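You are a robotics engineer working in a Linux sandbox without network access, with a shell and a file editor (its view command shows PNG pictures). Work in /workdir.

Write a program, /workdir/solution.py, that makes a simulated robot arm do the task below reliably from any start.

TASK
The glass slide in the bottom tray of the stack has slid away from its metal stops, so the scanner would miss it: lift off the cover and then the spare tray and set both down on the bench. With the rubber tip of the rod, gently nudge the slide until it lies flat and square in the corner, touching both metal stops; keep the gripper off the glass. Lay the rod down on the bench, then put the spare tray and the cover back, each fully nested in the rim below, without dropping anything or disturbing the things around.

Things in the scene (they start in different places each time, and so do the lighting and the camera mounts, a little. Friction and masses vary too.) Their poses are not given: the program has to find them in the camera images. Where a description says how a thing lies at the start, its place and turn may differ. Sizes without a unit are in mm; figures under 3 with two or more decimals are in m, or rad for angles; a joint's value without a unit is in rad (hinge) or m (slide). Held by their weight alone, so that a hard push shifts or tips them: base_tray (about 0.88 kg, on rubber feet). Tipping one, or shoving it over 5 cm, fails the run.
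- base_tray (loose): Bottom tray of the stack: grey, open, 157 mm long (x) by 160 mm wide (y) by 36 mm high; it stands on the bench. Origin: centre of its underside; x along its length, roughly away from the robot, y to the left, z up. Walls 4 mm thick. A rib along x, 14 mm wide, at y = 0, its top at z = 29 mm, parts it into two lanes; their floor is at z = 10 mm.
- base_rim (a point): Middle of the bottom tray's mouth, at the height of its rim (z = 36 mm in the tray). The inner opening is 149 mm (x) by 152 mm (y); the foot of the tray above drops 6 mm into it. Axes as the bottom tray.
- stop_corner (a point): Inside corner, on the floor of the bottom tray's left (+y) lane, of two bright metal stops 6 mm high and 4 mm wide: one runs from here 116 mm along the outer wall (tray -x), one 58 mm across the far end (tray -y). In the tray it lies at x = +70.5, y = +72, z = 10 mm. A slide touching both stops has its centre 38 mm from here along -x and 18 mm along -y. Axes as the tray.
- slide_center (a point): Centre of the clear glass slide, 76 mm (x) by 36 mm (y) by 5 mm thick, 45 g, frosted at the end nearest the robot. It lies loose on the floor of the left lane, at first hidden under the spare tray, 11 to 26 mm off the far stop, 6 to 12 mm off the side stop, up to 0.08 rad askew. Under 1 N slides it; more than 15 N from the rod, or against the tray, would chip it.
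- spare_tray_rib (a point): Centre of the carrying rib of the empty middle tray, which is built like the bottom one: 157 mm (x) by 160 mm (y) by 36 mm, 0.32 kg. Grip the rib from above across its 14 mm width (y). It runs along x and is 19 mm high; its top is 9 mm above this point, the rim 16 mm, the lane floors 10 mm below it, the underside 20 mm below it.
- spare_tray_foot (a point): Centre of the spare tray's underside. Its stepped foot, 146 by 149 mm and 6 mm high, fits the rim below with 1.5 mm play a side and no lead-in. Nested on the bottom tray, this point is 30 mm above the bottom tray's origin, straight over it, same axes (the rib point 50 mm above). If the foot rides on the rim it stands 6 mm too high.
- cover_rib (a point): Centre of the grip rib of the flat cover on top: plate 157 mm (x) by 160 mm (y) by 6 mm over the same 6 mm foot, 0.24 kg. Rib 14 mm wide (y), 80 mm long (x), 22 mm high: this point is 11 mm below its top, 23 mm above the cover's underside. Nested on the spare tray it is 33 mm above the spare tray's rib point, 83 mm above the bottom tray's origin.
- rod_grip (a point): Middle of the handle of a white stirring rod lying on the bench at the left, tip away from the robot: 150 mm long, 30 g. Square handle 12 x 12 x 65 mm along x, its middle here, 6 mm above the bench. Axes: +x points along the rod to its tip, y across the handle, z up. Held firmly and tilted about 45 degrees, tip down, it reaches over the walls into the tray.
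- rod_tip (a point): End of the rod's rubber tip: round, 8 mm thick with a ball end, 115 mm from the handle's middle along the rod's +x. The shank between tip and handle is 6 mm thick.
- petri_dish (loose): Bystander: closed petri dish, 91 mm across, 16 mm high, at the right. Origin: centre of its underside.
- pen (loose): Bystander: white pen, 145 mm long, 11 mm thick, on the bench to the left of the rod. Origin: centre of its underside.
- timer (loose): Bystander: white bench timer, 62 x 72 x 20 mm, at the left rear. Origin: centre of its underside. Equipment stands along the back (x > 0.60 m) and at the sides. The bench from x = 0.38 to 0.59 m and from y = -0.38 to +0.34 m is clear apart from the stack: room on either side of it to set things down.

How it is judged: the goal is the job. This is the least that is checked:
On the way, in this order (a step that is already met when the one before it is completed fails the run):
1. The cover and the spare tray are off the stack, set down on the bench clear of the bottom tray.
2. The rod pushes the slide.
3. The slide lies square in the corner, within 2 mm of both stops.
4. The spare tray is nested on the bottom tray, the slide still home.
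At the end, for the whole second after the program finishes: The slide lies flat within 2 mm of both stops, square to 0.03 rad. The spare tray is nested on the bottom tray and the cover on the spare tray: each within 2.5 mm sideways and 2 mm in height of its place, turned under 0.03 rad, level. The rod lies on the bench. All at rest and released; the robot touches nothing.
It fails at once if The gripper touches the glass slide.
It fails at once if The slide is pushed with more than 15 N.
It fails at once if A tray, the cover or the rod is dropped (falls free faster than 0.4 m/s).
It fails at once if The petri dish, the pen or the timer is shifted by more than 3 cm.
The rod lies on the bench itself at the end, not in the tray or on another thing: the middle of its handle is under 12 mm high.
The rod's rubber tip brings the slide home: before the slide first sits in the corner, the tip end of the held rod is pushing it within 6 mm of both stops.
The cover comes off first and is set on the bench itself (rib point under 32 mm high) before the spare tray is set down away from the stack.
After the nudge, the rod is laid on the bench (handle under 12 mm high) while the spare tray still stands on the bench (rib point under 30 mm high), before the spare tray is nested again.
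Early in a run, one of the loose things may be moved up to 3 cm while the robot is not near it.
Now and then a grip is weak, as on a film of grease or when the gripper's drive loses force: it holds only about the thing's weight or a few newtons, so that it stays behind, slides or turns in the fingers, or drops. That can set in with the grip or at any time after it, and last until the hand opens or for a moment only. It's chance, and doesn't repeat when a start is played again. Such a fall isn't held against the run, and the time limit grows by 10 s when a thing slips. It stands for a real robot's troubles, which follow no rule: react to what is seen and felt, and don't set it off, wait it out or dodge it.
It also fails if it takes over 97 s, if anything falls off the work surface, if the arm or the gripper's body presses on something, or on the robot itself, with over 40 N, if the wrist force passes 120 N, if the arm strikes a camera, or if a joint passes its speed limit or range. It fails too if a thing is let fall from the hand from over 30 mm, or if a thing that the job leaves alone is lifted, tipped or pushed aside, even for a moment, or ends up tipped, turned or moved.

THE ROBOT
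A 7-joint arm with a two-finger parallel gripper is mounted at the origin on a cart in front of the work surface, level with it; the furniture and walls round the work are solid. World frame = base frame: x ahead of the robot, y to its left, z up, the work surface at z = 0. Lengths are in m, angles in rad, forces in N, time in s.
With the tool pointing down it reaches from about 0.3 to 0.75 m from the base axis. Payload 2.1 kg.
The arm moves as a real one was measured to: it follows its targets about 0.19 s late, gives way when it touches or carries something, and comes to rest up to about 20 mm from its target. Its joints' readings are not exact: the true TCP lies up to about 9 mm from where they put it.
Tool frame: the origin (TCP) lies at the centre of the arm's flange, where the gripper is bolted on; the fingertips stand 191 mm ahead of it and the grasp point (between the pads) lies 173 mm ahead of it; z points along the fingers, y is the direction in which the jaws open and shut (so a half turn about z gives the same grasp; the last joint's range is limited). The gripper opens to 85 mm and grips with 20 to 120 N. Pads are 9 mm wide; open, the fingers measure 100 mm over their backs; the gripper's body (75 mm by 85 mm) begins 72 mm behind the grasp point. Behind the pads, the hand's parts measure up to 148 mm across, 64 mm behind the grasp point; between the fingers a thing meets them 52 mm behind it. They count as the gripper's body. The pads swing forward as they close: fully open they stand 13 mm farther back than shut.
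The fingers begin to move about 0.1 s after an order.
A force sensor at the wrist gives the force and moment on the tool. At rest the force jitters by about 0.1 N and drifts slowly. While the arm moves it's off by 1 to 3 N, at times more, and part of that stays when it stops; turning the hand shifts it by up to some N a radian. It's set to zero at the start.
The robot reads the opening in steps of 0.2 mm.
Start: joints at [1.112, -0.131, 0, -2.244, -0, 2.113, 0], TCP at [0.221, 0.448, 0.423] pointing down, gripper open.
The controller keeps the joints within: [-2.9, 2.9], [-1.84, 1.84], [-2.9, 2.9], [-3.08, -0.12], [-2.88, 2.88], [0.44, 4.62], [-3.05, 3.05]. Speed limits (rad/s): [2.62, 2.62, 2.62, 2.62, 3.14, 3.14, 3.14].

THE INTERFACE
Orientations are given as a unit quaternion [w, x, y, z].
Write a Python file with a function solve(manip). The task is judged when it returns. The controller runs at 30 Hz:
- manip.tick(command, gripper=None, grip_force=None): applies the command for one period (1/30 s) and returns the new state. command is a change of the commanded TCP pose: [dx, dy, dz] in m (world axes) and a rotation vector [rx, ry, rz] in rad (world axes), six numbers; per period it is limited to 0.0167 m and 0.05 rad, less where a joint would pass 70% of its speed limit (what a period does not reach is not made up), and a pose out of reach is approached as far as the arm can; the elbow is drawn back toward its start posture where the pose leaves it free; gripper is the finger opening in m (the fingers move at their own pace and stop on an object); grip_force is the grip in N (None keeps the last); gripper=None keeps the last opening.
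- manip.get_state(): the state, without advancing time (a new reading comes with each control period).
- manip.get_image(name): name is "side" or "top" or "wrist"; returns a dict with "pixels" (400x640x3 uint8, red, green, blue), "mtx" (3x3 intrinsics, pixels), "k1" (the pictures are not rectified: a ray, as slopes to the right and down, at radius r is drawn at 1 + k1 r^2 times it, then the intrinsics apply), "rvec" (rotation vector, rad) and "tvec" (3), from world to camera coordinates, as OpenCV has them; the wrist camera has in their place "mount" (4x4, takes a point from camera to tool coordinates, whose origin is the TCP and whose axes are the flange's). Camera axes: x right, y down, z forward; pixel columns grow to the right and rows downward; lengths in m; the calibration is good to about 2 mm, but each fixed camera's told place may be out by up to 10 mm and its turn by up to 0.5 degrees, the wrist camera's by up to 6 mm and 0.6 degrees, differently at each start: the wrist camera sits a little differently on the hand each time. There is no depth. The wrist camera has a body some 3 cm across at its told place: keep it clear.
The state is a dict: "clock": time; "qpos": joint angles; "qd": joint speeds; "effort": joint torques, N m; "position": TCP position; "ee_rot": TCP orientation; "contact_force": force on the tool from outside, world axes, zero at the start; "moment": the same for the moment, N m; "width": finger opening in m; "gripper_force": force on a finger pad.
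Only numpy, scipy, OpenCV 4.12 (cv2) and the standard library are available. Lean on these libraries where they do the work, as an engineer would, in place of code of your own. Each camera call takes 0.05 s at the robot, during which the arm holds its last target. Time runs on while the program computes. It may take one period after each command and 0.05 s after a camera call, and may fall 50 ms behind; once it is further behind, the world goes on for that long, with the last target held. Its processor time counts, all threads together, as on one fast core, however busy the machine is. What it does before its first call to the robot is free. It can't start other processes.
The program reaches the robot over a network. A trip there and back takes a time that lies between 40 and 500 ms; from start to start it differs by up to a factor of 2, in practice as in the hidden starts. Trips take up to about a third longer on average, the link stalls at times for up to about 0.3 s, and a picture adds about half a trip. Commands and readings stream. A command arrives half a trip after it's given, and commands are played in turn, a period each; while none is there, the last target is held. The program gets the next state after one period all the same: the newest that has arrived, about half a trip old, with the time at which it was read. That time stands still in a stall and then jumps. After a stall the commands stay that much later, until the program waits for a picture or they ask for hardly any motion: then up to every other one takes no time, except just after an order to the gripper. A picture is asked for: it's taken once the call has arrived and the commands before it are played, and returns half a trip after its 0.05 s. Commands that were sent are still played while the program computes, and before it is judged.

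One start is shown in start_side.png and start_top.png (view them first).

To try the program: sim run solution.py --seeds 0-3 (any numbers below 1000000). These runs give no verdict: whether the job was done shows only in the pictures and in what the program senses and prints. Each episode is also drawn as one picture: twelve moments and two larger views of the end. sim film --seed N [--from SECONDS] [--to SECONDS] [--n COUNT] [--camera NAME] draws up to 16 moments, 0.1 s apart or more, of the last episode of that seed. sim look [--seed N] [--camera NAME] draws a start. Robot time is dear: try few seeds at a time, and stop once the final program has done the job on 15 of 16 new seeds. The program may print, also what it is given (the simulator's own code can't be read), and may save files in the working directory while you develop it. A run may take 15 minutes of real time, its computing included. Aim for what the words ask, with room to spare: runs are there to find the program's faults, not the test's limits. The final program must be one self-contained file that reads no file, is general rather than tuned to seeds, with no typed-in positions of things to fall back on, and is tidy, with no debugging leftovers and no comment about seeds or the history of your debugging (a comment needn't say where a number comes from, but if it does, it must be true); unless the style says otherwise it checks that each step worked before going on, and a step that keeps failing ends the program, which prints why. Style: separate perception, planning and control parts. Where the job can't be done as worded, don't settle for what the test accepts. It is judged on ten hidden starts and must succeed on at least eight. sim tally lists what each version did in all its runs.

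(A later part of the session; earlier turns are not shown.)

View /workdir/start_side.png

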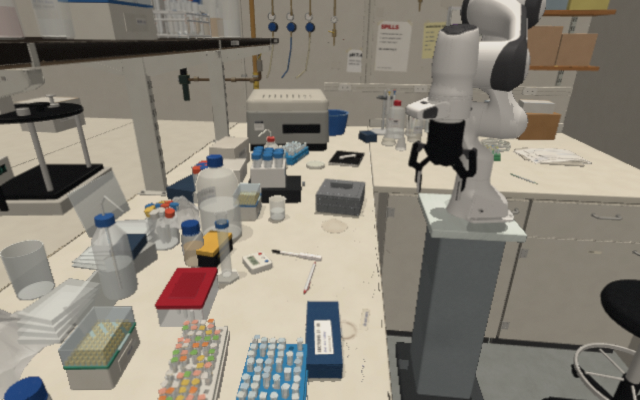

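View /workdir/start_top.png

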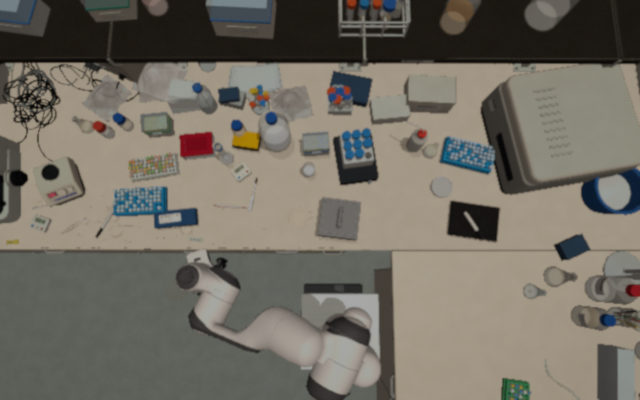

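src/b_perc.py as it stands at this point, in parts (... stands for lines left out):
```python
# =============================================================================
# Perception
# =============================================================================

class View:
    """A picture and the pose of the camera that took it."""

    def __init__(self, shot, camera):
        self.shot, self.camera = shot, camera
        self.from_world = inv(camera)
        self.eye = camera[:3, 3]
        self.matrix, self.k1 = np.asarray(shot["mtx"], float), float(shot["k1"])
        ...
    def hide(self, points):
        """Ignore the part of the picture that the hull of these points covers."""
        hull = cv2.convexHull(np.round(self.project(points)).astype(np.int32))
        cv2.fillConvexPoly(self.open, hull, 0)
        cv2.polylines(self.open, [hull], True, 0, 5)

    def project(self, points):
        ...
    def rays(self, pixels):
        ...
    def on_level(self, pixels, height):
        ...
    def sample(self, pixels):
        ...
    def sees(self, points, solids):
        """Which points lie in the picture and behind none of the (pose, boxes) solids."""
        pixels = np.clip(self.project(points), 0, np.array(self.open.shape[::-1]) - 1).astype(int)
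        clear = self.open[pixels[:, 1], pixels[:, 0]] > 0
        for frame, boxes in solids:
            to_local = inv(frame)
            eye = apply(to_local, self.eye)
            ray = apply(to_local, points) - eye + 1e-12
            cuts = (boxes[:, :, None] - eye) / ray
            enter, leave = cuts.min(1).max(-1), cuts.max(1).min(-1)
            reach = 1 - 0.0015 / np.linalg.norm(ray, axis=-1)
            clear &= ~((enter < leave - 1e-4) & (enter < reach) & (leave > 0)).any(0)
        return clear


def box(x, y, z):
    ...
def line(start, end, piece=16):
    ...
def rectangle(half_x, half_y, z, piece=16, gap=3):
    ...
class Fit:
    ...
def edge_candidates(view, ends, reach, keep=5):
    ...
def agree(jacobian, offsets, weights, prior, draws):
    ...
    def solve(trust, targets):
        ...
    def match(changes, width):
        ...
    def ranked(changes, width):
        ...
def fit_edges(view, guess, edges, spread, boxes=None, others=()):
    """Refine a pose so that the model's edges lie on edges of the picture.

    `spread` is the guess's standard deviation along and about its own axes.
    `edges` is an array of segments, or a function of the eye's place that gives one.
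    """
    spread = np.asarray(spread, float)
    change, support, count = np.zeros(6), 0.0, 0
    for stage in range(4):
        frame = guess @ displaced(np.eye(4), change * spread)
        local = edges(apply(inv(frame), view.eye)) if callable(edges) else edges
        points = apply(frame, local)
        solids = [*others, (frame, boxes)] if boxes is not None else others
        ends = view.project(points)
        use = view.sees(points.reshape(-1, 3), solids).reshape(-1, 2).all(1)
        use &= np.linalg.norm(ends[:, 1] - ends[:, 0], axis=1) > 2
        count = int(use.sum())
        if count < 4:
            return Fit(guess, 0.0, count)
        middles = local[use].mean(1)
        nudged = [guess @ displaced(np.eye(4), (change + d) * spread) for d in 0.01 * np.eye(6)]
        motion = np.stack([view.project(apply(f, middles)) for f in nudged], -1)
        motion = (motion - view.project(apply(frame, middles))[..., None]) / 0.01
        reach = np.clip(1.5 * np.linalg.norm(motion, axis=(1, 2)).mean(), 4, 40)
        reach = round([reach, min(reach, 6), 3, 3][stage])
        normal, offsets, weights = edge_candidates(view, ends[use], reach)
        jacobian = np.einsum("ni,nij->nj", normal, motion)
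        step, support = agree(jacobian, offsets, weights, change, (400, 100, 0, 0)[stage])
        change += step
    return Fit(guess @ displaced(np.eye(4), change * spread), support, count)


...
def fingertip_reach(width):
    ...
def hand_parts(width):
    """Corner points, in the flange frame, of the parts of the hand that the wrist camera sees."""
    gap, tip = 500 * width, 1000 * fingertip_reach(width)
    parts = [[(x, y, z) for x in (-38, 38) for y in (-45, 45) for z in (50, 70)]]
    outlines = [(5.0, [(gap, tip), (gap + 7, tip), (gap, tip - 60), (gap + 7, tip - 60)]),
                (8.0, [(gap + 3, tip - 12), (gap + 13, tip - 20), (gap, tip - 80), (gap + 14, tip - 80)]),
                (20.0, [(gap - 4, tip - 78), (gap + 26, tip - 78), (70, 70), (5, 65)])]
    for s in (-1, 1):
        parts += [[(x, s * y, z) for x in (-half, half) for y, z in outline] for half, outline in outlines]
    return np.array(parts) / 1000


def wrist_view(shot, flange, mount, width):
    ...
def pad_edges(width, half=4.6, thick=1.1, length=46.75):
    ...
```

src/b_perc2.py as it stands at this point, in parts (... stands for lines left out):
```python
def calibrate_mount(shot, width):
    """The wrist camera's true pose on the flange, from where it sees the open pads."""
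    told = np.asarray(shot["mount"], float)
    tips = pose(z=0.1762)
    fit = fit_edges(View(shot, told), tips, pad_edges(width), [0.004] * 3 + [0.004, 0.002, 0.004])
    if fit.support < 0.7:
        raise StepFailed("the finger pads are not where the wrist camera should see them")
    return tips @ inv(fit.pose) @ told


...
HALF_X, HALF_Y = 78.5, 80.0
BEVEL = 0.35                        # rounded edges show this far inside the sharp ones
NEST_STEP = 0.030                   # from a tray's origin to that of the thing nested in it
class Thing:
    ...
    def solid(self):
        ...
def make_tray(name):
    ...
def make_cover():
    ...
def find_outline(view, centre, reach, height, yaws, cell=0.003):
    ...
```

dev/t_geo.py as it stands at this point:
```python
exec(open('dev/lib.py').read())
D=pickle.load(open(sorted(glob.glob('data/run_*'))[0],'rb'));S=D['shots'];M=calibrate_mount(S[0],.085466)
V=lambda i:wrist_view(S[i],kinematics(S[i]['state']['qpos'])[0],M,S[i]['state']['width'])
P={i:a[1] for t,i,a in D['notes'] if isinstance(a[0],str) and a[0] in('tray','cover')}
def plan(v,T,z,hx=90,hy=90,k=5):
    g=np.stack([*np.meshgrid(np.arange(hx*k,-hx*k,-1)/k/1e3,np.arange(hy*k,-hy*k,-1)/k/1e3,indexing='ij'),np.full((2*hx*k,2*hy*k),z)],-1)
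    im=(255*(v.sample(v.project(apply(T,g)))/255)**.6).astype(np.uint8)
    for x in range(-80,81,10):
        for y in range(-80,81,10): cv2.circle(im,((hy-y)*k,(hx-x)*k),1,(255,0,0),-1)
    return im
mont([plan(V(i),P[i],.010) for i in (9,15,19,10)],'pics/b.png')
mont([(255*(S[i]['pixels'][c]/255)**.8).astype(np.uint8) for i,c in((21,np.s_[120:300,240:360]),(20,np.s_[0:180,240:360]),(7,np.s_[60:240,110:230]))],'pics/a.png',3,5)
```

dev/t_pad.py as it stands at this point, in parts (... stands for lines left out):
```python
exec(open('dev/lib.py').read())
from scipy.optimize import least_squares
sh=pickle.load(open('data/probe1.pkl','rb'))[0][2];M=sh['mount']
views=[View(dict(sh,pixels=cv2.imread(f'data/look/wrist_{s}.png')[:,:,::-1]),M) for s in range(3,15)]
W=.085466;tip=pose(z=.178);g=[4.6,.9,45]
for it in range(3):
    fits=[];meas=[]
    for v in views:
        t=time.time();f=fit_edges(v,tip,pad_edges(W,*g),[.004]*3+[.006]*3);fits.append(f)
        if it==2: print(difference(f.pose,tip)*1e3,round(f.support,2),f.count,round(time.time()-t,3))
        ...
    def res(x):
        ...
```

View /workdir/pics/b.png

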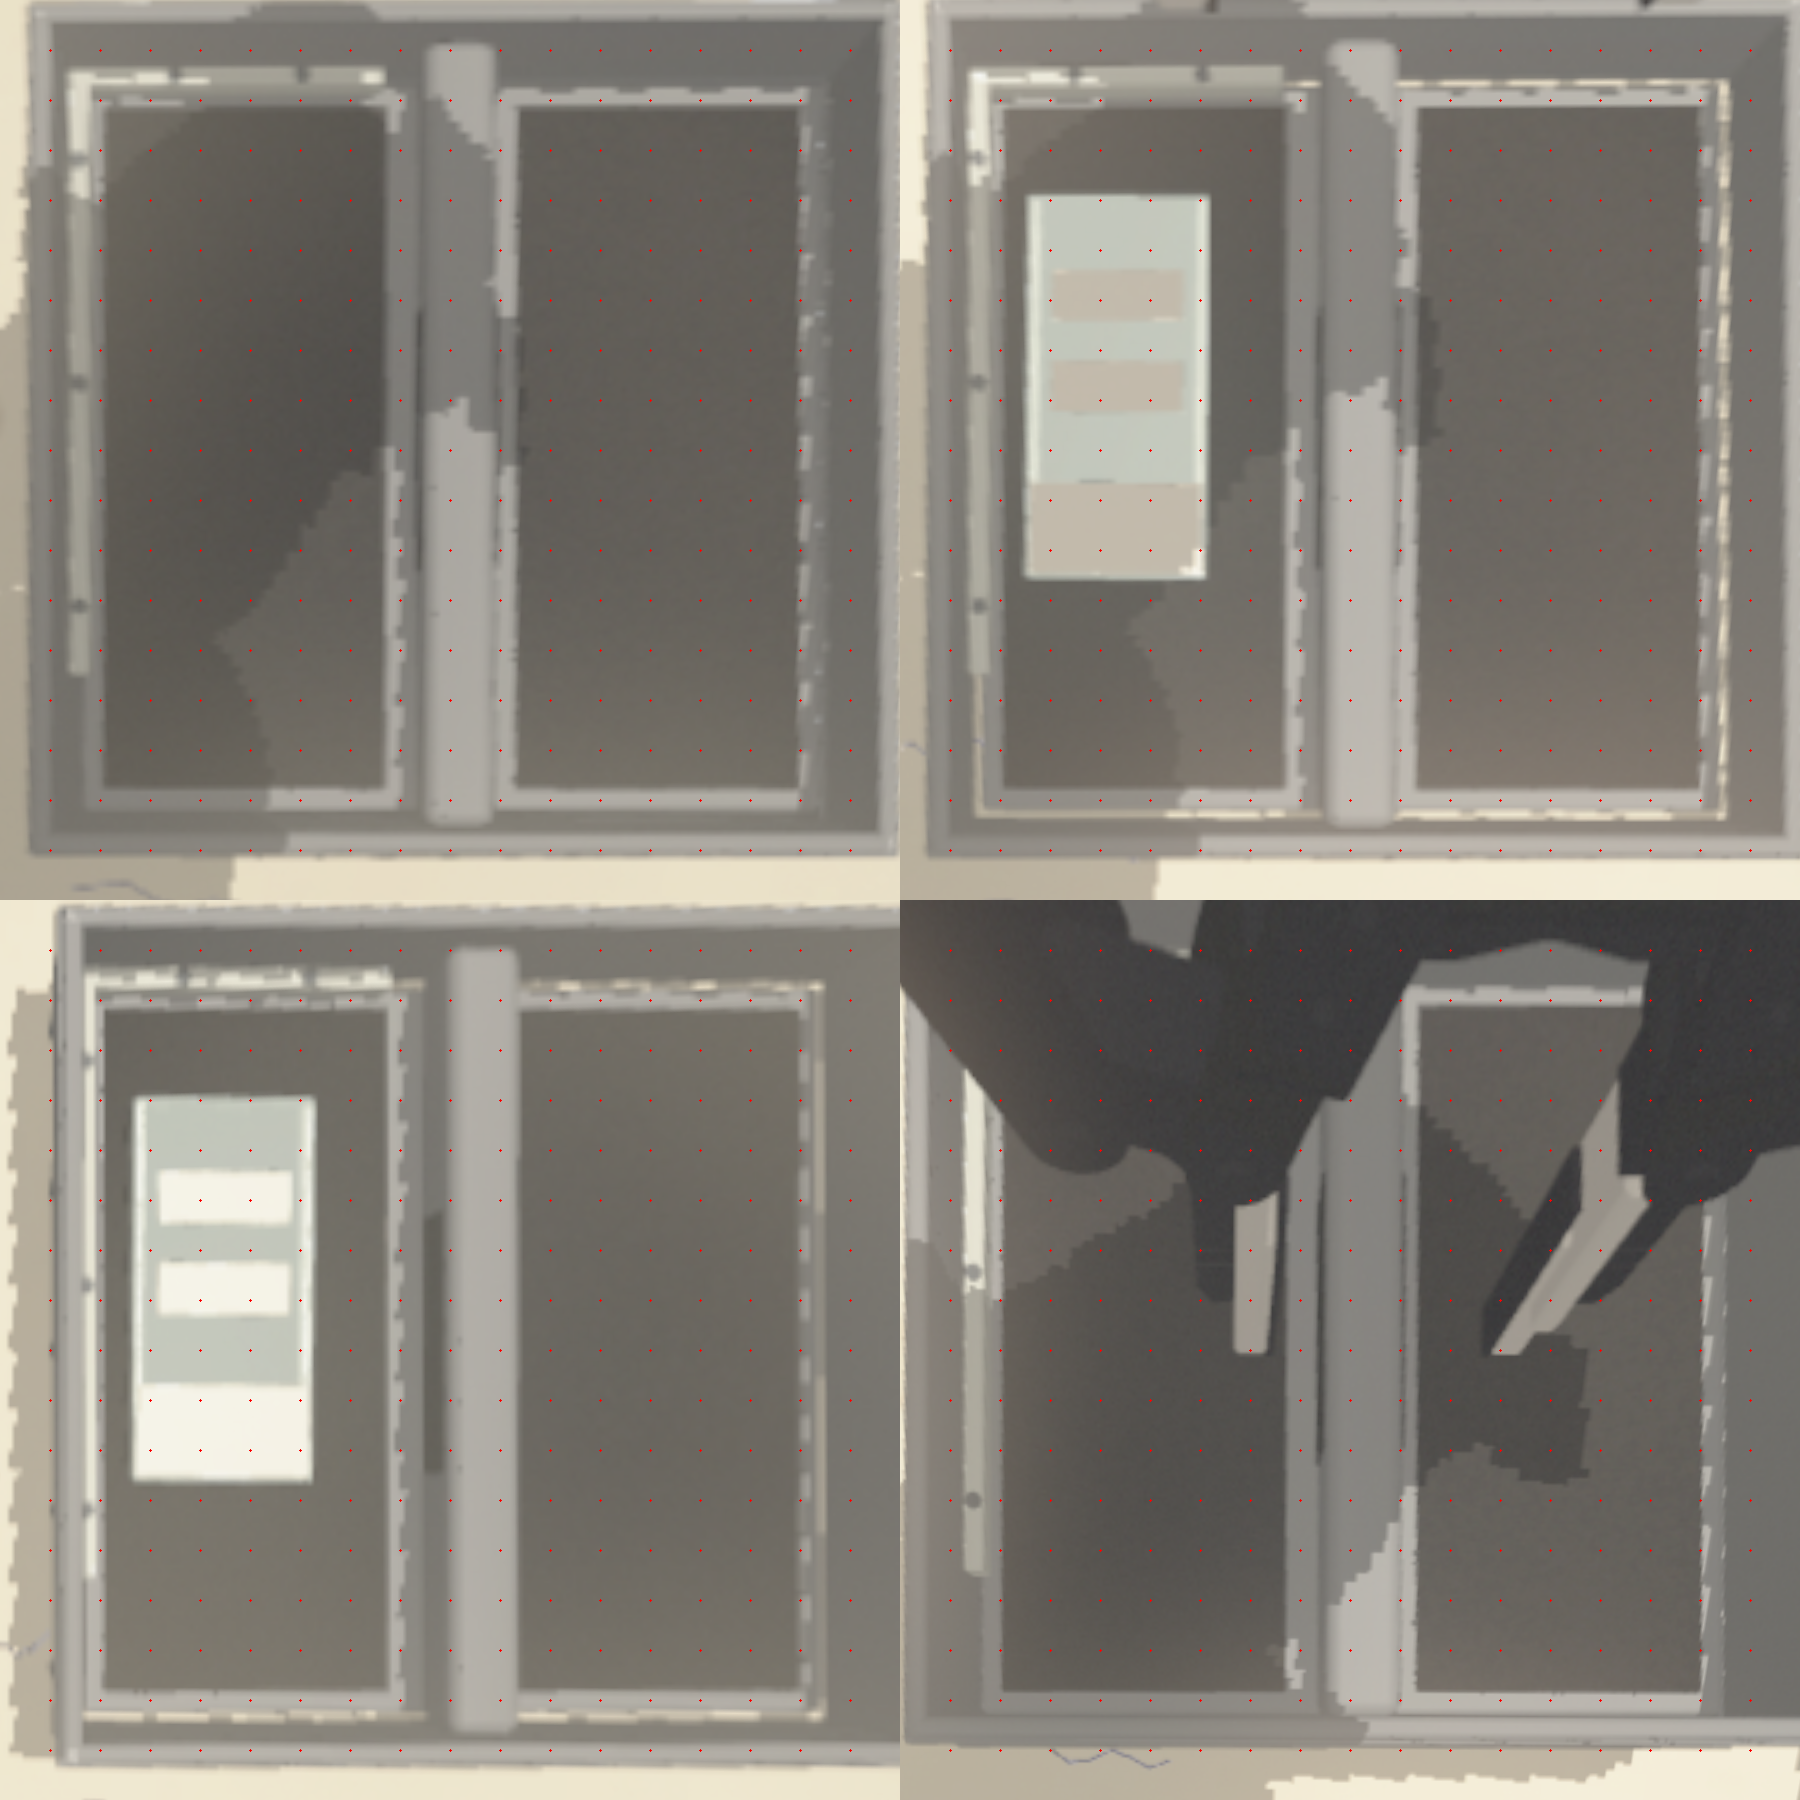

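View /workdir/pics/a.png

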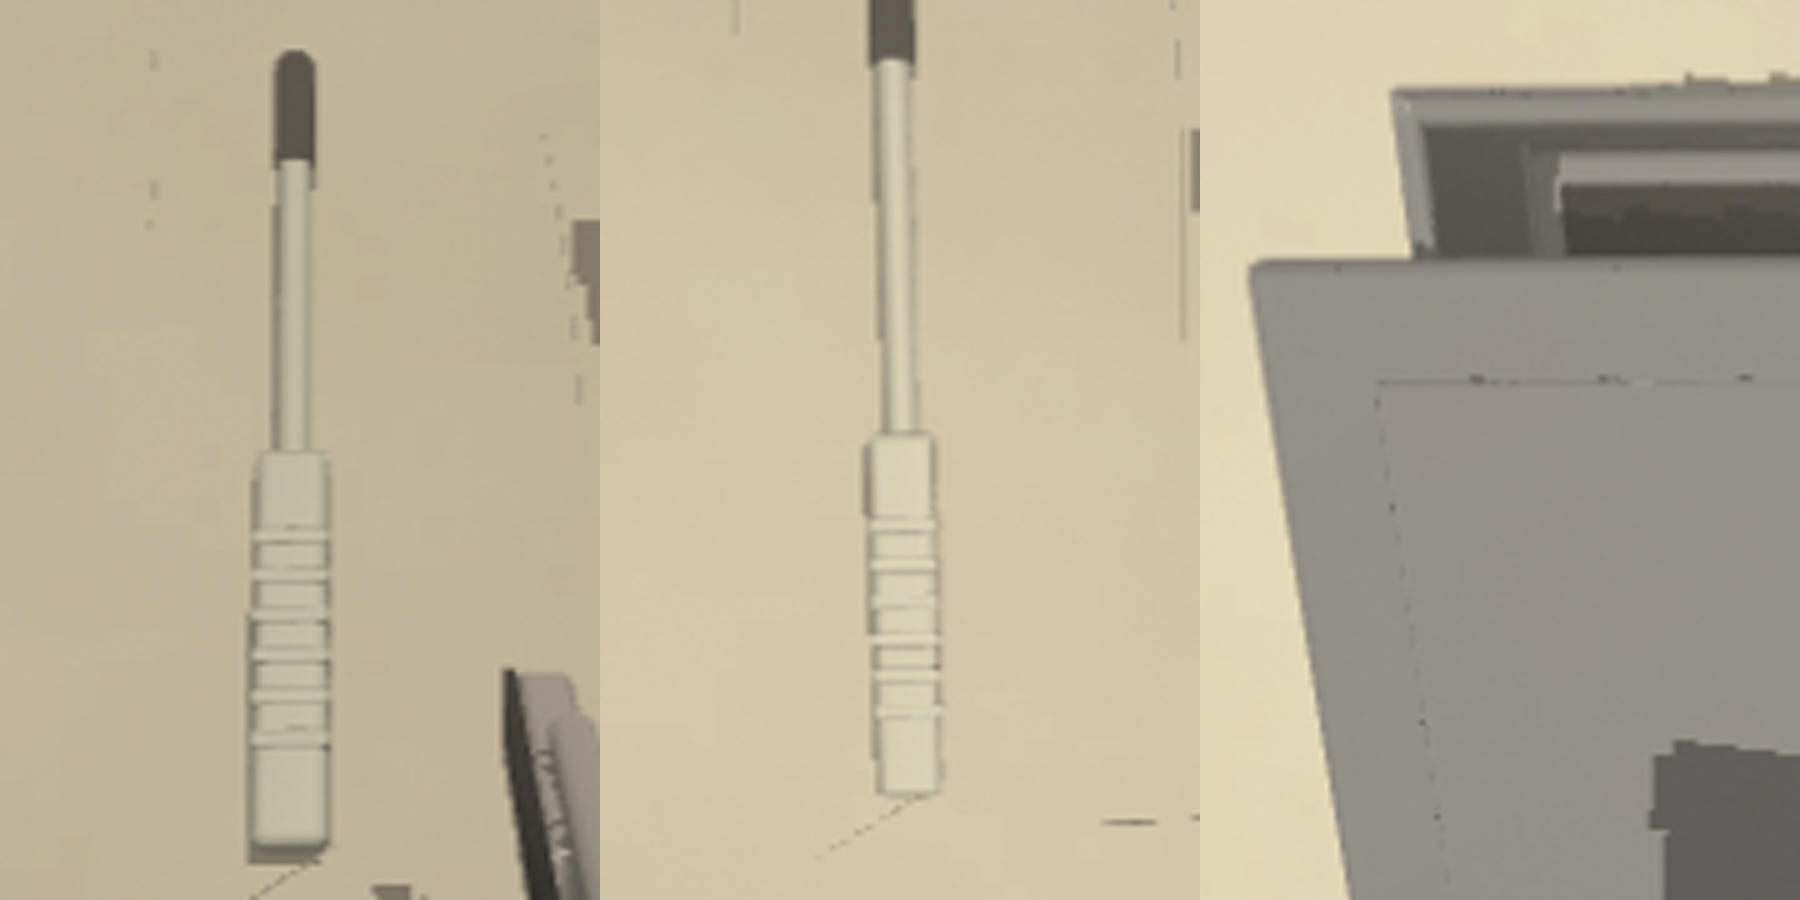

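```bash
cd /workdir; cat > src/b_perc.py <<'E'
# =============================================================================
# Perception
# =============================================================================

class View:
    """A picture and the pose of the camera that took it."""

    def __init__(self, shot, camera):
        self.camera, self.from_world, self.eye = camera, inv(camera), camera[:3, 3]
        self.matrix, self.k1 = np.asarray(shot["mtx"], float), float(shot["k1"])
        self.rgb = np.asarray(shot["pixels"], np.float32)
        self.flange = None
        self.open = np.zeros(self.rgb.shape[:2], np.uint8)      # pixels that show the scene
        self.open[4:-4, 4:-4] = 1

    def hide(self, points):
        """Ignore the part of the picture that the hull of these points covers."""
        hull = cv2.convexHull(np.round(self.project(points)).astype(np.int32))
        cv2.fillConvexPoly(self.open, hull, 0)
        cv2.polylines(self.open, [hull], True, 0, 5)

    def project(self, points):
        local = apply(self.from_world, points)
        slope = local[..., :2] / np.maximum(local[..., 2:], 1e-3)
        radius2 = np.minimum((slope ** 2).sum(-1, keepdims=True), 4.0)
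        return slope * (1 + self.k1 * radius2) * self.matrix.diagonal()[:2] + self.matrix[:2, 2]

    def on_level(self, pixels, height):
        """The points at this height that the pixels show."""
        slope = cv2.undistortPoints(np.reshape(pixels, (-1, 1, 2)).astype(float), self.matrix,
                                    np.array([self.k1, 0, 0, 0]))[:, 0]
        rays = np.c_[slope, np.ones(len(slope))] @ self.camera[:3, :3].T
        return self.eye + rays * ((height - self.eye[2]) / rays[:, 2:])

    def sample(self, pixels):
        flat = pixels.reshape(-1, pixels.shape[-2], 2).astype(np.float32)
        colours = cv2.remap(self.rgb, flat, None, cv2.INTER_LINEAR, borderMode=cv2.BORDER_REPLICATE)
        return colours.reshape(*pixels.shape[:-1], 3)

    def sees(self, points, solids):
        """Which points lie in the picture and behind none of the (pose, boxes) solids."""
        pixels = np.clip(self.project(points), 0, np.array(self.open.shape[::-1]) - 1).astype(int)
        clear = self.open[pixels[:, 1], pixels[:, 0]] > 0
        for frame, boxes in solids:
            to_local = inv(frame)
            eye = apply(to_local, self.eye)
            ray = apply(to_local, points) - eye + 1e-12
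            cuts = (boxes[:, :, None] - eye) / ray
            enter, leave = cuts.min(1).max(-1), cuts.max(1).min(-1)
            reach = 1 - 0.0015 / np.linalg.norm(ray, axis=-1)
            clear &= ~((enter < leave - 1e-4) & (enter < reach) & (leave > 0)).any(0)
        return clear


def fixed_view(shot):
    from_world = displaced(np.eye(4), np.r_[np.ravel(shot["tvec"]), np.ravel(shot["rvec"])])
    return View(shot, inv(from_world))


# ---- edge models ------------------------------------------------------------
# A model is an array of segments: start, end, and what lies to the left of the
# segment as seen from above.  The builders take millimetres.

ANY, BRIGHTER, DARKER, PLAIN = range(4)


def line(start, end, piece=12, left=ANY):
    count = max(1, round(np.linalg.norm(np.subtract(end, start)) / piece))
    knots = np.linspace(start, end, count + 1) / 1000
    return np.c_[knots[:-1], knots[1:], np.full(count, left)]


def rectangle(half_x, half_y, heights, y=0.0, piece=12, inside=ANY):
    """The sides (+x, +y, -x, -y) of a rectangle, each level, stopping short of the corners."""
    a, b = half_x - 1.5, half_y - 1.5
    sides = [(half_x, -b, half_x, b), (a, half_y, -a, half_y),
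             (-half_x, b, -half_x, -b), (-a, -half_y, a, -half_y)]
    return np.vstack([line((x0, y + y0, z), (x1, y + y1, z), piece, inside)
                      for (x0, y0, x1, y1), z in zip(sides, np.broadcast_to(heights, 4))])


def box(x, y, z):
    """Opposite corners of a box, from three (low, high) pairs or half widths."""
    return np.transpose([sorted(s) if np.ndim(s) else (-s, s) for s in (x, y, z)]) / 1000


@dataclass
class Fit:
    pose: np.ndarray
    support: float                  # share of the visible model edges found in the picture
    count: int                      # number of visible segments


def edge_candidates(view, ends, left, reach, keep=5):
    """Normals of the image segments, and offsets (px) and weights of the steps across them."""
    along = unit(ends[:, 1] - ends[:, 0])
    normal = np.c_[-along[:, 1], along[:, 0]]
    steps = np.arange(-reach - 1, reach + 1.1, 0.5)
    spots = ends[:, :1] + np.linspace(0.06, 0.94, 8)[:, None] * (ends[:, 1:] - ends[:, :1])
    profile = view.sample(spots[:, :, None] + steps[:, None] * normal[:, None, None]).mean(1)
    rise = profile[:, 2:] - profile[:, :-2]
    forbidden = (left == BRIGHTER).astype(float) - (left == DARKER)
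    slope = np.linalg.norm(rise, axis=-1) * (rise.sum(-1) * forbidden[:, None] <= 0)
    before, mid, after = slope[:, :-2], slope[:, 1:-1], slope[:, 2:]
    peaks = np.where((mid > before) & (mid >= after), mid, 0.0)
    offsets = steps[2:-2] + 0.25 * (before - after) / np.minimum(before - 2 * mid + after, -1e-6)
    best = np.argsort(-peaks, axis=1)[:, :keep]
    strength = np.take_along_axis(peaks, best, 1)
    offsets = np.clip(np.take_along_axis(offsets, best, 1), -reach, reach)
    clarity = strength ** 2 / (strength ** 2 + 5.0 ** 2) * (strength > 2.5)
    weights = clarity * (strength / np.maximum(strength[:, :1], 1e-6)) ** 0.25
    # Next to a plain face, a step beyond another one is a shadow or a lower edge.
    beyond = offsets[:, :, None] - offsets[:, None, :]
    screened = (clarity[:, None, :] ** 2 * ((beyond > 2) & (beyond < 10))).max(-1)
    return normal, offsets, weights * (1 - 0.7 * screened * (left == PLAIN)[:, None])


def agree(jacobian, offsets, weights, prior, draws):
    """The change, in prior deviations, at which most segments lie on a step, and their share."""
    def solve(trust, targets):
        weighted = jacobian.T * trust[:, None, :]
        return np.linalg.solve(weighted @ jacobian + np.eye(6),
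                               weighted @ targets[..., None] - prior[:, None])[..., 0]

    def match(changes, width):
        misses = offsets - (changes @ jacobian.T)[..., None]
        return weights * np.exp(-0.5 * (misses / width) ** 2)

    def ranked(changes, width):
        score = match(changes, width).max(-1).sum(-1) - 0.25 * ((changes + prior) ** 2).sum(-1)
        return changes[np.argsort(-score)]

    changes, widths = np.zeros((1, 6)), (1.0, 0.7, 0.6)
    if draws:
        odds = weights.ravel() ** 2 + 1e-9
        picks = np.random.default_rng(0).choice(odds.size, (draws, 5), p=odds / odds.sum())
        trust, targets = np.zeros((2, draws, len(offsets)))
        chosen = np.arange(draws)[:, None], picks // offsets.shape[1]
        trust[chosen], targets[chosen] = 1.0, offsets.ravel()[picks]
        changes = ranked(np.vstack([changes, solve(trust, targets)]), 1.5)[:24]
        widths = (2.0, 1.4, 1.0, 0.7)
    for width in widths:
        closeness = match(changes, width)
        nearest = offsets[np.arange(len(offsets)), closeness.argmax(-1)]
        changes = solve(closeness.max(-1) / width ** 2, nearest)
    best = ranked(changes, 0.7)[0]
    return best, match(best[None], 0.8)[0].max(-1).mean()


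def fit_edges(view, guess, edges, spread, boxes=None, others=(), about=(0, 0, 0)):
    """Refine a pose so that the model's edges lie on edges of the picture.

    `spread` is the guess's standard deviation along its axes and in turns about the
    point `about`.  `edges` is a model, or a function of the eye's place that gives one.
    `boxes` (the thing's own body) and `others` (solids) can hide edges.
    """
    centre, uncentre = guess @ pose(*about), inv(pose(*about))

    def changed(change):
        return centre @ displaced(np.eye(4), change * spread) @ uncentre

    change = np.zeros(6)
    for widest, draws in ((40, 400), (6, 100), (4, 0), (4, 0)):
        frame = changed(change)
        model = edges(apply(inv(frame), view.eye)) if callable(edges) else edges
        local = model[:, :6].reshape(-1, 2, 3)
        points = apply(frame, local)
        solids = others if boxes is None else [*others, (frame, boxes)]
        ends = view.project(points)
        use = view.sees(points.reshape(-1, 3), solids).reshape(-1, 2).all(1)
        use &= np.linalg.norm(ends[:, 1] - ends[:, 0], axis=1) > 1.5
        if use.sum() < 5:
            return Fit(guess, 0.0, 0)
        middles = local[use].mean(1)
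        motion = np.stack([view.project(apply(changed(change + nudge), middles))
                           for nudge in 0.01 * np.eye(6)], -1)
        motion = (motion - view.project(apply(frame, middles))[..., None]) / 0.01
        reach = round(np.clip(1.8 * np.linalg.norm(motion, axis=(1, 2)).mean(), 4, widest))
        normal, offsets, weights = edge_candidates(view, ends[use], model[use, 6], reach)
        step, support = agree(np.einsum("ni,nij->nj", normal, motion), offsets, weights, change, draws)
        change += step
    return Fit(changed(change), support, int(use.sum()))


# ---- the hand ---------------------------------------------------------------

def hand_parts(width):
    """Corner points, in the flange frame, of the parts of the hand that the wrist camera sees."""
    gap, tip = 500 * width, 191 - 13 * (max(width, 0.0) / 0.085) ** 2.5
    parts = [[(x, y, z) for x in (-38, 38) for y in (-45, 45) for z in (50, 70)]]
    outlines = [(5, [(gap, tip), (gap + 9, tip), (gap, tip - 60), (gap + 9, tip - 60)]),
                (8, [(gap + 3, tip - 12), (gap + 15, tip - 20), (gap, tip - 80), (gap + 16, tip - 80)]),
                (20, [(gap - 4, tip - 78), (gap + 26, tip - 78), (70, 70), (5, 65)])]
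    for side in (-1, 1):
        parts += [[(x, side * y, z) for x in (-half, half) for y, z in outline]
                  for half, outline in outlines]
    return np.array(parts) / 1000


def wrist_view(shot, flange, mount, width):
    view = View(shot, flange @ mount)
    view.flange = flange
    for part in hand_parts(width):
        view.hide(apply(flange, part))
    return view


def calibrate_mount(shot, width):
    """The wrist camera's true pose on the flange, from where it sees the wide open pads."""
    half, thick, length = 4.6, 1.1, 46.75       # the black pad, as measured in pictures
    edges = [line((0.5 - half, 500 * width, -length), (half - 0.5, 500 * width, -length), 4)]
    for side in (-1, 1):
        face, back = side * 500 * width, side * (500 * width + thick)
        edges += [line((half, face, -2), (half, face, -38), 6),
                  line((-half, back, -2), (-half, back, -38), 6),
                  line((0.5 - half, face, 0), (half - 0.5, face, 0), 4)]
    told, tips = np.asarray(shot["mount"], float), pose(z=0.1762)
    fit = fit_edges(View(shot, told), tips, np.vstack(edges), [0.004] * 4 + [0.002, 0.004])
    if fit.support < 0.7:
        raise StepFailed("the finger pads are not where the wrist camera should see them")
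    return tips @ inv(fit.pose) @ told


E
cat > src/b_perc2.py <<'E'
# ---- trays and cover (origins at the centre of the underside) ----------------

HALF_X, HALF_Y = 78.5, 80.0
BEVEL = 0.35                        # rounded edges show this far inside sharp ones
NEST_STEP = 0.030                   # from a tray's origin to that of the thing nested in it
FOOT = 0.006
FLOOR = 0.010


@dataclass
class Thing:
    name: str
    edges: object
    boxes: np.ndarray
    height: float                   # of its outline above its origin
    pinch: float                    # height of the fingertips when it is gripped
    weight: float
    pose: np.ndarray = None
    in_hand: np.ndarray = None      # its pose in the flange frame while it is held
    lost: bool = False              # it got away and has to be searched for

    def fit(self, view, guess, spread, others=(), about=(0, 0, 0)):
        solids = [(thing.pose, thing.boxes) for thing in others if thing.pose is not None]
        return fit_edges(view, guess, self.edges, spread, self.boxes, solids, about)


def make_tray(name):
    edges = [rectangle(HALF_X - BEVEL, HALF_Y - BEVEL, 36 - BEVEL, piece=10),
             rectangle(74.5 + BEVEL, 76 + BEVEL, 36 - BEVEL, piece=10)]
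    boxes = [box(73, 74.5, (0, 10)), box(74.5, 7, (10, 29))]
    for side in (-1, 1):
        edges.append(rectangle(68.5, 28.5, 10, side * 41.5, 10, DARKER))    # the lane's dark liner
        boxes += [box((side * 74.5, side * HALF_X), HALF_Y, (6, 36)),
                  box(HALF_X, (side * 76, side * HALF_Y), (6, 36))]
    return Thing(name, np.vstack(edges), np.array(boxes), 0.036, 0.014, 3.1)


def make_cover():
    edges = rectangle(HALF_X - BEVEL, HALF_Y - BEVEL, 12 - BEVEL, inside=PLAIN)
    boxes = [box(73, 74.5, (0, 6)), box(HALF_X, HALF_Y, (6, 12)), box(40, 7, (12, 34))]
    return Thing("cover", edges, np.array(boxes), 0.012, 0.017, 2.35)


def find_outline(view, plane, reach, turns, cell=0.003):
    """Best (score, pose) of a tray-sized rectangle in the x-y plane of the frame `plane`."""
    size = int((np.hypot(*reach) + 0.095) / cell)
    ticks = np.arange(-size, size + 1) * cell
    grid = np.stack([*np.meshgrid(ticks, ticks, indexing="ij"), np.zeros((len(ticks),) * 2)], -1)
    sides = np.round(np.array([HALF_X, HALF_Y]) / 1000 / cell).astype(int)
    best = (-1.0, plane)
    for turn in turns:
        points = apply(pose(yaw=turn), grid)
        plan = cv2.GaussianBlur(view.sample(view.project(apply(plane, points))), (0, 0), 0.7)
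        found = []
        for axis in (0, 1):
            slope = np.linalg.norm(np.gradient(plan, axis=axis), axis=-1)
            run = 2 * sides[1 - axis] - 3
            lines = cv2.blur(slope / (slope + 4.0), (run, 1) if axis == 0 else (1, run))
            found += [np.roll(lines, side * sides[axis], axis) for side in (-1, 1)]
        score = (np.mean(found, axis=0) + np.min(found, axis=0)) / 2
        score *= (np.abs(points[..., :2]) <= reach).all(-1)
        spot = np.unravel_index(score.argmax(), score.shape)
        if score[spot] > best[0]:
            best = (score[spot], plane @ pose(*points[spot], turn))
    return best


# ---- the slide (origin at the centre of its underside) ----------------------

SLIDE_HALF = np.array([0.038, 0.018])
STOP_CORNER = np.array([0.0705, 0.072])


def slide_edges(eye):
    """The slide's outline: the lower edge of the sides that face the eye, else the upper."""
    facing = np.r_[eye[:2] > SLIDE_HALF, -eye[:2] > SLIDE_HALF]
    return rectangle(*SLIDE_HALF * 1000, np.where(facing, 0, 5), piece=6, inside=BRIGHTER)


def find_slide(view, tray, others):
    """The slide's pose in the tray: the bright patch in the left lane, refined on its edges."""
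    xs, ys = np.arange(-0.068, 0.0701, 0.001), np.arange(0.014, 0.0711, 0.001)
    grid = np.stack([*np.meshgrid(xs, ys, indexing="ij"), np.full((len(xs), len(ys)), FLOOR + 0.004)], -1)
    points = apply(tray.pose, grid)
    solids = [(thing.pose, thing.boxes) for thing in [tray, *others]]
    seen = view.sees(points.reshape(-1, 3), solids).reshape(grid.shape[:2])
    grey = np.log(view.sample(view.project(points)).mean(-1) + 5)
    if seen.mean() < 0.4:
        raise StepFailed("the slide's lane is hidden")
    dark, bright = np.percentile(grey[seen], [15, 88])
    votes = np.clip((grey - dark) / max(bright - dark, 0.1) * 4 - 2, -1, 1) * seen
    score = cv2.blur(votes.astype(np.float32), (35, 75), borderType=cv2.BORDER_CONSTANT)
    spot = grid[np.unravel_index(score.argmax(), score.shape)]
    fit = fit_edges(view, tray.pose @ pose(spot[0], spot[1], FLOOR), slide_edges,
                    [0.002, 0.002, 1e-4, 1e-4, 1e-4, 0.06], others=solids)
    note('slide', inv(tray.pose) @ fit.pose, fit.support, fit.count, float(bright - dark))  # DEV
    if bright - dark < 0.3 or fit.support < 0.4:
        raise StepFailed("the slide cannot be made out in its lane")
    return inv(tray.pose) @ fit.pose


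def slide_gaps(slide):
    """Widest gaps between the slide's sides and the far and the side stop."""
    corners = apply(slide, np.c_[np.array([[1, 1], [1, -1], [-1, 1]]) * SLIDE_HALF, np.zeros(3)])
    return STOP_CORNER - [corners[:2, 0].min(), corners[::2, 1].min()]


# ---- the rod (origin in the middle of its handle) ---------------------------

BALL = np.array([0.111, 0.0, 0.0])  # centre of the tip's ball end
BALL_RADIUS = 0.004
RUBBER_START = 90.0


def rod_edges(eye):
    """The rod's outline and the ends of its parts, as seen from the eye."""
    facing = unit(eye * [0, 1, 1])
    across = np.cross(facing, [1, 0, 0])
    forward = unit(np.cross(across, eye - BALL))

    def at(x, offset):
        return offset + [x, 0, 0]

    edges = []
    for side in (-1, 1):
        out = side * across
        corner = 5.7 * np.sign(out)
        edges += [line(at(93, 4 * out), at(111, 4 * out), 4.5),
                  line(at(38, 3 * out), at(86, 3 * out), 8),
                  line(at(-30, corner), at(30, corner), 8),
                  line(at(111, 3.9 * forward + 0.2 * out), at(111, 3.5 * forward + 2 * out)),
                  line(at(111, 3.5 * forward + 2 * out), at(111, 2 * forward + 3.5 * out)),
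                  line(at(RUBBER_START, 3 * facing), at(RUBBER_START, 2.2 * facing + 2.2 * out))]
    for x in (-32.2, 32.2):
        edges.append(line((x, -4.5, 5.7), (x, 4.5, 5.7), 3))
    return np.vstack(edges)


def make_rod():
    boxes = [box(32.5, 6, 6), box((32.5, 115), 4.5, 4.5)]
    return Thing("rod", rod_edges, np.array(boxes), 0.006, 0.0, 0.3)


def find_rod(view, height, others):
    """Best fit of the rod, lying level at this height, to any black patch of its tip's size."""
    grey = view.rgb.mean(-1)
    around = cv2.morphologyEx(grey, cv2.MORPH_CLOSE, np.ones((21, 21), np.uint8))
    solids = [(thing.pose, thing.boxes) for thing in others]
    best = Fit(None, 0.0, 0)
    for level in (0.42, 0.55):
        dark = cv2.morphologyEx((grey < level * around) * view.open, cv2.MORPH_OPEN, np.ones((3, 3)))
        for contour in cv2.findContours(dark, cv2.RETR_LIST, cv2.CHAIN_APPROX_NONE)[0]:
            if len(contour) < 16:
                continue
            points = view.on_level(contour, height)
            middle = points.mean(0)
            axes = np.linalg.svd(points[:, :2] - middle[:2], full_matrices=False)[2]
            length, width = np.ptp(points[:, :2] @ axes.T, axis=0)
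            if not (0.017 < length < 0.034 and 0.004 < width < 0.013):
                continue
            for axis in (axes[0], -axes[0]):
                guess = pose(*middle, np.arctan2(axis[1], axis[0])) @ pose(-0.1025)
                fit = fit_edges(view, guess, rod_edges, [0.002, 0.001, 0.004, 0.005, 0.008, 0.08],
                                others=solids, about=(0.1025, 0, 0))
                if fit.support * fit.count > best.support * best.count:
                    best = fit
        if best.support > 0.6 and best.count > 30:
            break
    return best


E
cat >> dev/lib.py <<'E'
def note(*a): pass
def draw(view,items,sc=2,crop=None,gamma=.7):
    im=(255*(view.rgb/255)**gamma).astype(np.uint8);im=cv2.resize(im,None,fx=sc,fy=sc,interpolation=cv2.INTER_CUBIC)
    for it in items:
        frame,edges,col=it[:3];solids=it[3] if len(it)>3 else []
        if callable(edges): edges=edges(apply(inv(frame),view.eye))
        P=apply(frame,edges[:,:6].reshape(-1,2,3));ok=view.sees(P.reshape(-1,3),solids).reshape(-1,2).all(1)
        for e in view.project(P[ok]):
            cv2.circle(im,tuple((((e.mean(0)+.5)*sc-.5)*16).astype(int)),int(16*max(1.2,sc/3)),col,-1,cv2.LINE_AA,4)
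    if crop: im=im[crop[2]*sc:crop[3]*sc,crop[0]*sc:crop[1]*sc]
    return im
def load(fn):
    D=pickle.load(open(fn,'rb'));S=D['shots'];M=calibrate_mount(S[0],S[0]['state']['width'])
    return D,lambda i:wrist_view(S[i],kinematics(S[i]['state']['qpos'])[0],M,S[i]['state']['width'])
E
cat > dev/t_rod.py <<'E'
exec(open('dev/lib.py').read())
D,V=load(sorted(glob.glob('data/run_*'))[0]);S=D['shots']
out=[]
def show(v):
    t=time.time();f=find_rod(v,.008,[]);print(None if f.pose is None else coords(f.pose)*1e3,round(f.support,2),f.count,round(time.time()-t,2))
    if f.pose is not None:
        c=v.project(apply(f.pose,[.04,0,0])).astype(int);x=np.clip(c[0]-70,0,500);y=np.clip(c[1]-90,0,220)
        out.append(draw(v,[(f.pose,rod_edges,(255,0,0))],3,(x,x+140,y,y+180)))
for i in (3,9,21): show(V(i))
for s in range(3,15):
    sh=dict(S[0],pixels=cv2.imread(f'data/look/wrist_{s}.png')[:,:,::-1]);show(wrist_view(sh,kinematics(sh['state']['qpos'])[0],calibrate_mount(sh,.085466),.085))
mont(out[:12],'pics/a.png',4)
P={i:a[1] for t,i,a in D['notes'] if isinstance(a[0],str) and a[0] in('tray','cover')}
tr,cv=make_tray('t'),make_cover()
for i,p in P.items():
    th=cv if i<9 else tr;t=time.time();f=th.fit(V(i),p,[.002,.002,.002,.006,.006,.01]);print(i,coords(f.pose)*1e3,round(f.support,2),f.count,round(time.time()-t,3),coords(inv(V(i).flange)@f.pose)*1e3)
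    if i in(15,19): tr.pose=f.pose;print('   slide',coords(find_slide(V(i),tr,[]))*1e3)
print(V(19).on_level([[170,93],[0,93]],.005),V(19).on_level([[170,93],[0,93]],.06))
ims=pickle.load(open('data/probe1.pkl','rb'))[0];M=calibrate_mount(ims[2],.085466);v=View(ims[5],kinematics(ims[5]['state']['qpos'])[0]@M)
for h in (.005,.03,.06,.09): print(h,v.on_level([[172,313],[291,272]],h)*1e3,V(9).on_level([[89,279],[253,255]],h)*1e3)
E
python3 dev/t_rod.py
```

```text
[461.87 355.22   9.67  14.91  -4.55   0.07] 0.74 48 0.08
[460.43 352.42   9.33  16.98  -2.83   0.09] 0.74 48 0.07
[469.32 365.34   8.71  20.64   0.03  -0.6 ] 0.73 48 0.05
[450.1  445.58   6.53  50.1   -1.92  -0.26] 0.81 46 0.15
[484.69 427.15   6.31 167.59   0.53   0.63] 0.81 46 0.05
[484.69 365.26   7.11 243.78   0.01   0.35] 0.74 47 0.04
[431.   442.83   6.96 248.16   1.54   1.17] 0.8 46 0.11
[510.74 437.16  12.11 297.56   2.73  -0.19] 0.74 45 0.04
[486.65 387.07   6.24 155.16   3.71  -0.11] 0.83 47 0.11
[519.42 407.1    6.65 -29.39  -2.05  -0.42] 0.8 46 0.04
[481.79 426.89   6.98 305.02   2.79   0.8 ] 0.77 45 0.04
[447.27 368.32   6.81 241.89  -1.87  -0.23] 0.81 47 0.05
[  333.13   333.24     8.1  -1555.87    -0.57    -0.05] 0.51 48 0.08
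[477.57 384.64   6.65 285.56   2.54  -0.1 ] 0.79 47 0.07
[512.85 398.05   6.2  -16.02  -1.17  -1.13] 0.78 46 0.07
3 [487.14  11.84  66.08 180.47   4.78 -11.65] 0.85 49 0.018 [ -20.98   29.22  305.75   -1.48   -6.18 3129.38]
4 [483.68  13.03  65.23 185.92  -6.49  -5.9 ] 0.82 33 0.014 [  -3.2    -1.83  207.92   -3.7    10.71 3141.38]
5 [484.1   11.16  65.7  184.73  -7.66  -6.22] 0.78 34 0.015 [  -3.54    0.17  207.88   -3.41   10.29 3141.38]
6 [484.27  10.81  89.63 185.73  -8.26  -6.95] 0.8 34 0.015 [  -3.19    0.39  208.42   -4.3    11.76 3141.23]
7 [505.36  11.2   89.72 184.06  -8.76  -6.57] 0.88 34 0.014 [  -1.97    0.41  208.36   -2.61   12.82 3141.24]
8 [ 487.38 -188.93    5.28  180.68   -6.14    0.91] 0.81 34 0.013 [  -2.61    0.8   208.06    1.45    7.94 3141.56]
9 [486.33   9.48  36.08 183.27 -11.09  -6.38] 0.82 188 0.043 [ -34.55    4.51  331.62    3.56   10.18 3138.49]
10 [485.44  13.18  35.58 186.79 -11.92  -8.19] 0.83 120 0.03 [   0.43   -3.71  205.37   -4.16    8.16 3137.52]
11 [486.16  12.72  35.45 188.32 -12.69  -9.89] 0.84 116 0.029 [   0.35    0.28  206.01   -3.51    8.39 3133.98]
12 [486.26   9.33  59.78 187.92  -9.81 -11.99] 0.81 116 0.028 [   0.32    0.35  205.95   -4.11    5.85 3133.5 ]
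13 [506.2    9.33  59.89 186.57  -9.22 -11.69] 0.81 116 0.031 [   0.31    0.35  205.98   -3.95    5.34 3133.77]
14 [487.37 212.61   5.2  187.77 -11.18  -5.41] 0.78 116 0.03 [   0.51    0.46  206.1    -3.48   11.37 3132.39]
15 [486.82  10.37   5.95 185.28  -9.73  -7.49] 0.83 180 0.04 [  -37.89     3.86   311.22     3.29     0.76 -3140.9 ]
   slide [ 11.46  46.64   9.98 -12.36   0.    -0.  ]
16 [484.69  11.95   5.01 187.88  -5.93  -6.08] 0.87 150 0.034 [  -2.7   -41.1   241.34   -3.14   -2.93 3137.52]
17 [484.45  12.79   4.88 186.8  -10.7   -6.16] 0.84 133 0.031 [  -0.55  -40.87  207.91    1.58    3.72 3139.96]
18 [484.57  13.11   4.65 187.6   -8.22  -4.66] 0.83 131 0.031 [   -1.82   -40.55   200.56    -0.36     1.82 -3141.31]
19 [489.67  15.84   6.41 185.9  -12.32   3.02] 0.87 179 0.042 [  -57.       2.77   332.28  1573.57     5.22 -2732.34]
   slide [11.6  46.85  9.97 -6.49  0.    0.  ]
[[ 0.61 -0.    0.01]
 [ 0.78  0.03  0.01]] [[0.58 0.02 0.06]
 [0.72 0.04 0.06]]
0.005 [[ 689.66 -202.88    5.  ]
 [ 617.74   -9.83    5.  ]] [[ 689.88 -206.69    5.  ]
 [ 617.89   -8.59    5.  ]]
0.03 [[ 670.44 -188.91   30.  ]
 [ 602.82   -7.39   30.  ]] [[ 671.06 -189.18   30.  ]
 [ 604.32   -5.52   30.  ]]
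0.06 [[ 647.37 -172.15   60.  ]
 [ 584.91   -4.47   60.  ]] [[ 648.48 -168.17   60.  ]
 [ 588.04   -1.84   60.  ]]
0.09 [[ 624.31 -155.39   90.  ]
 [ 567.     -1.55   90.  ]] [[ 625.9  -147.15   90.  ]
 [ 571.76    1.84   90.  ]]
```

View /workdir/pics/a.png

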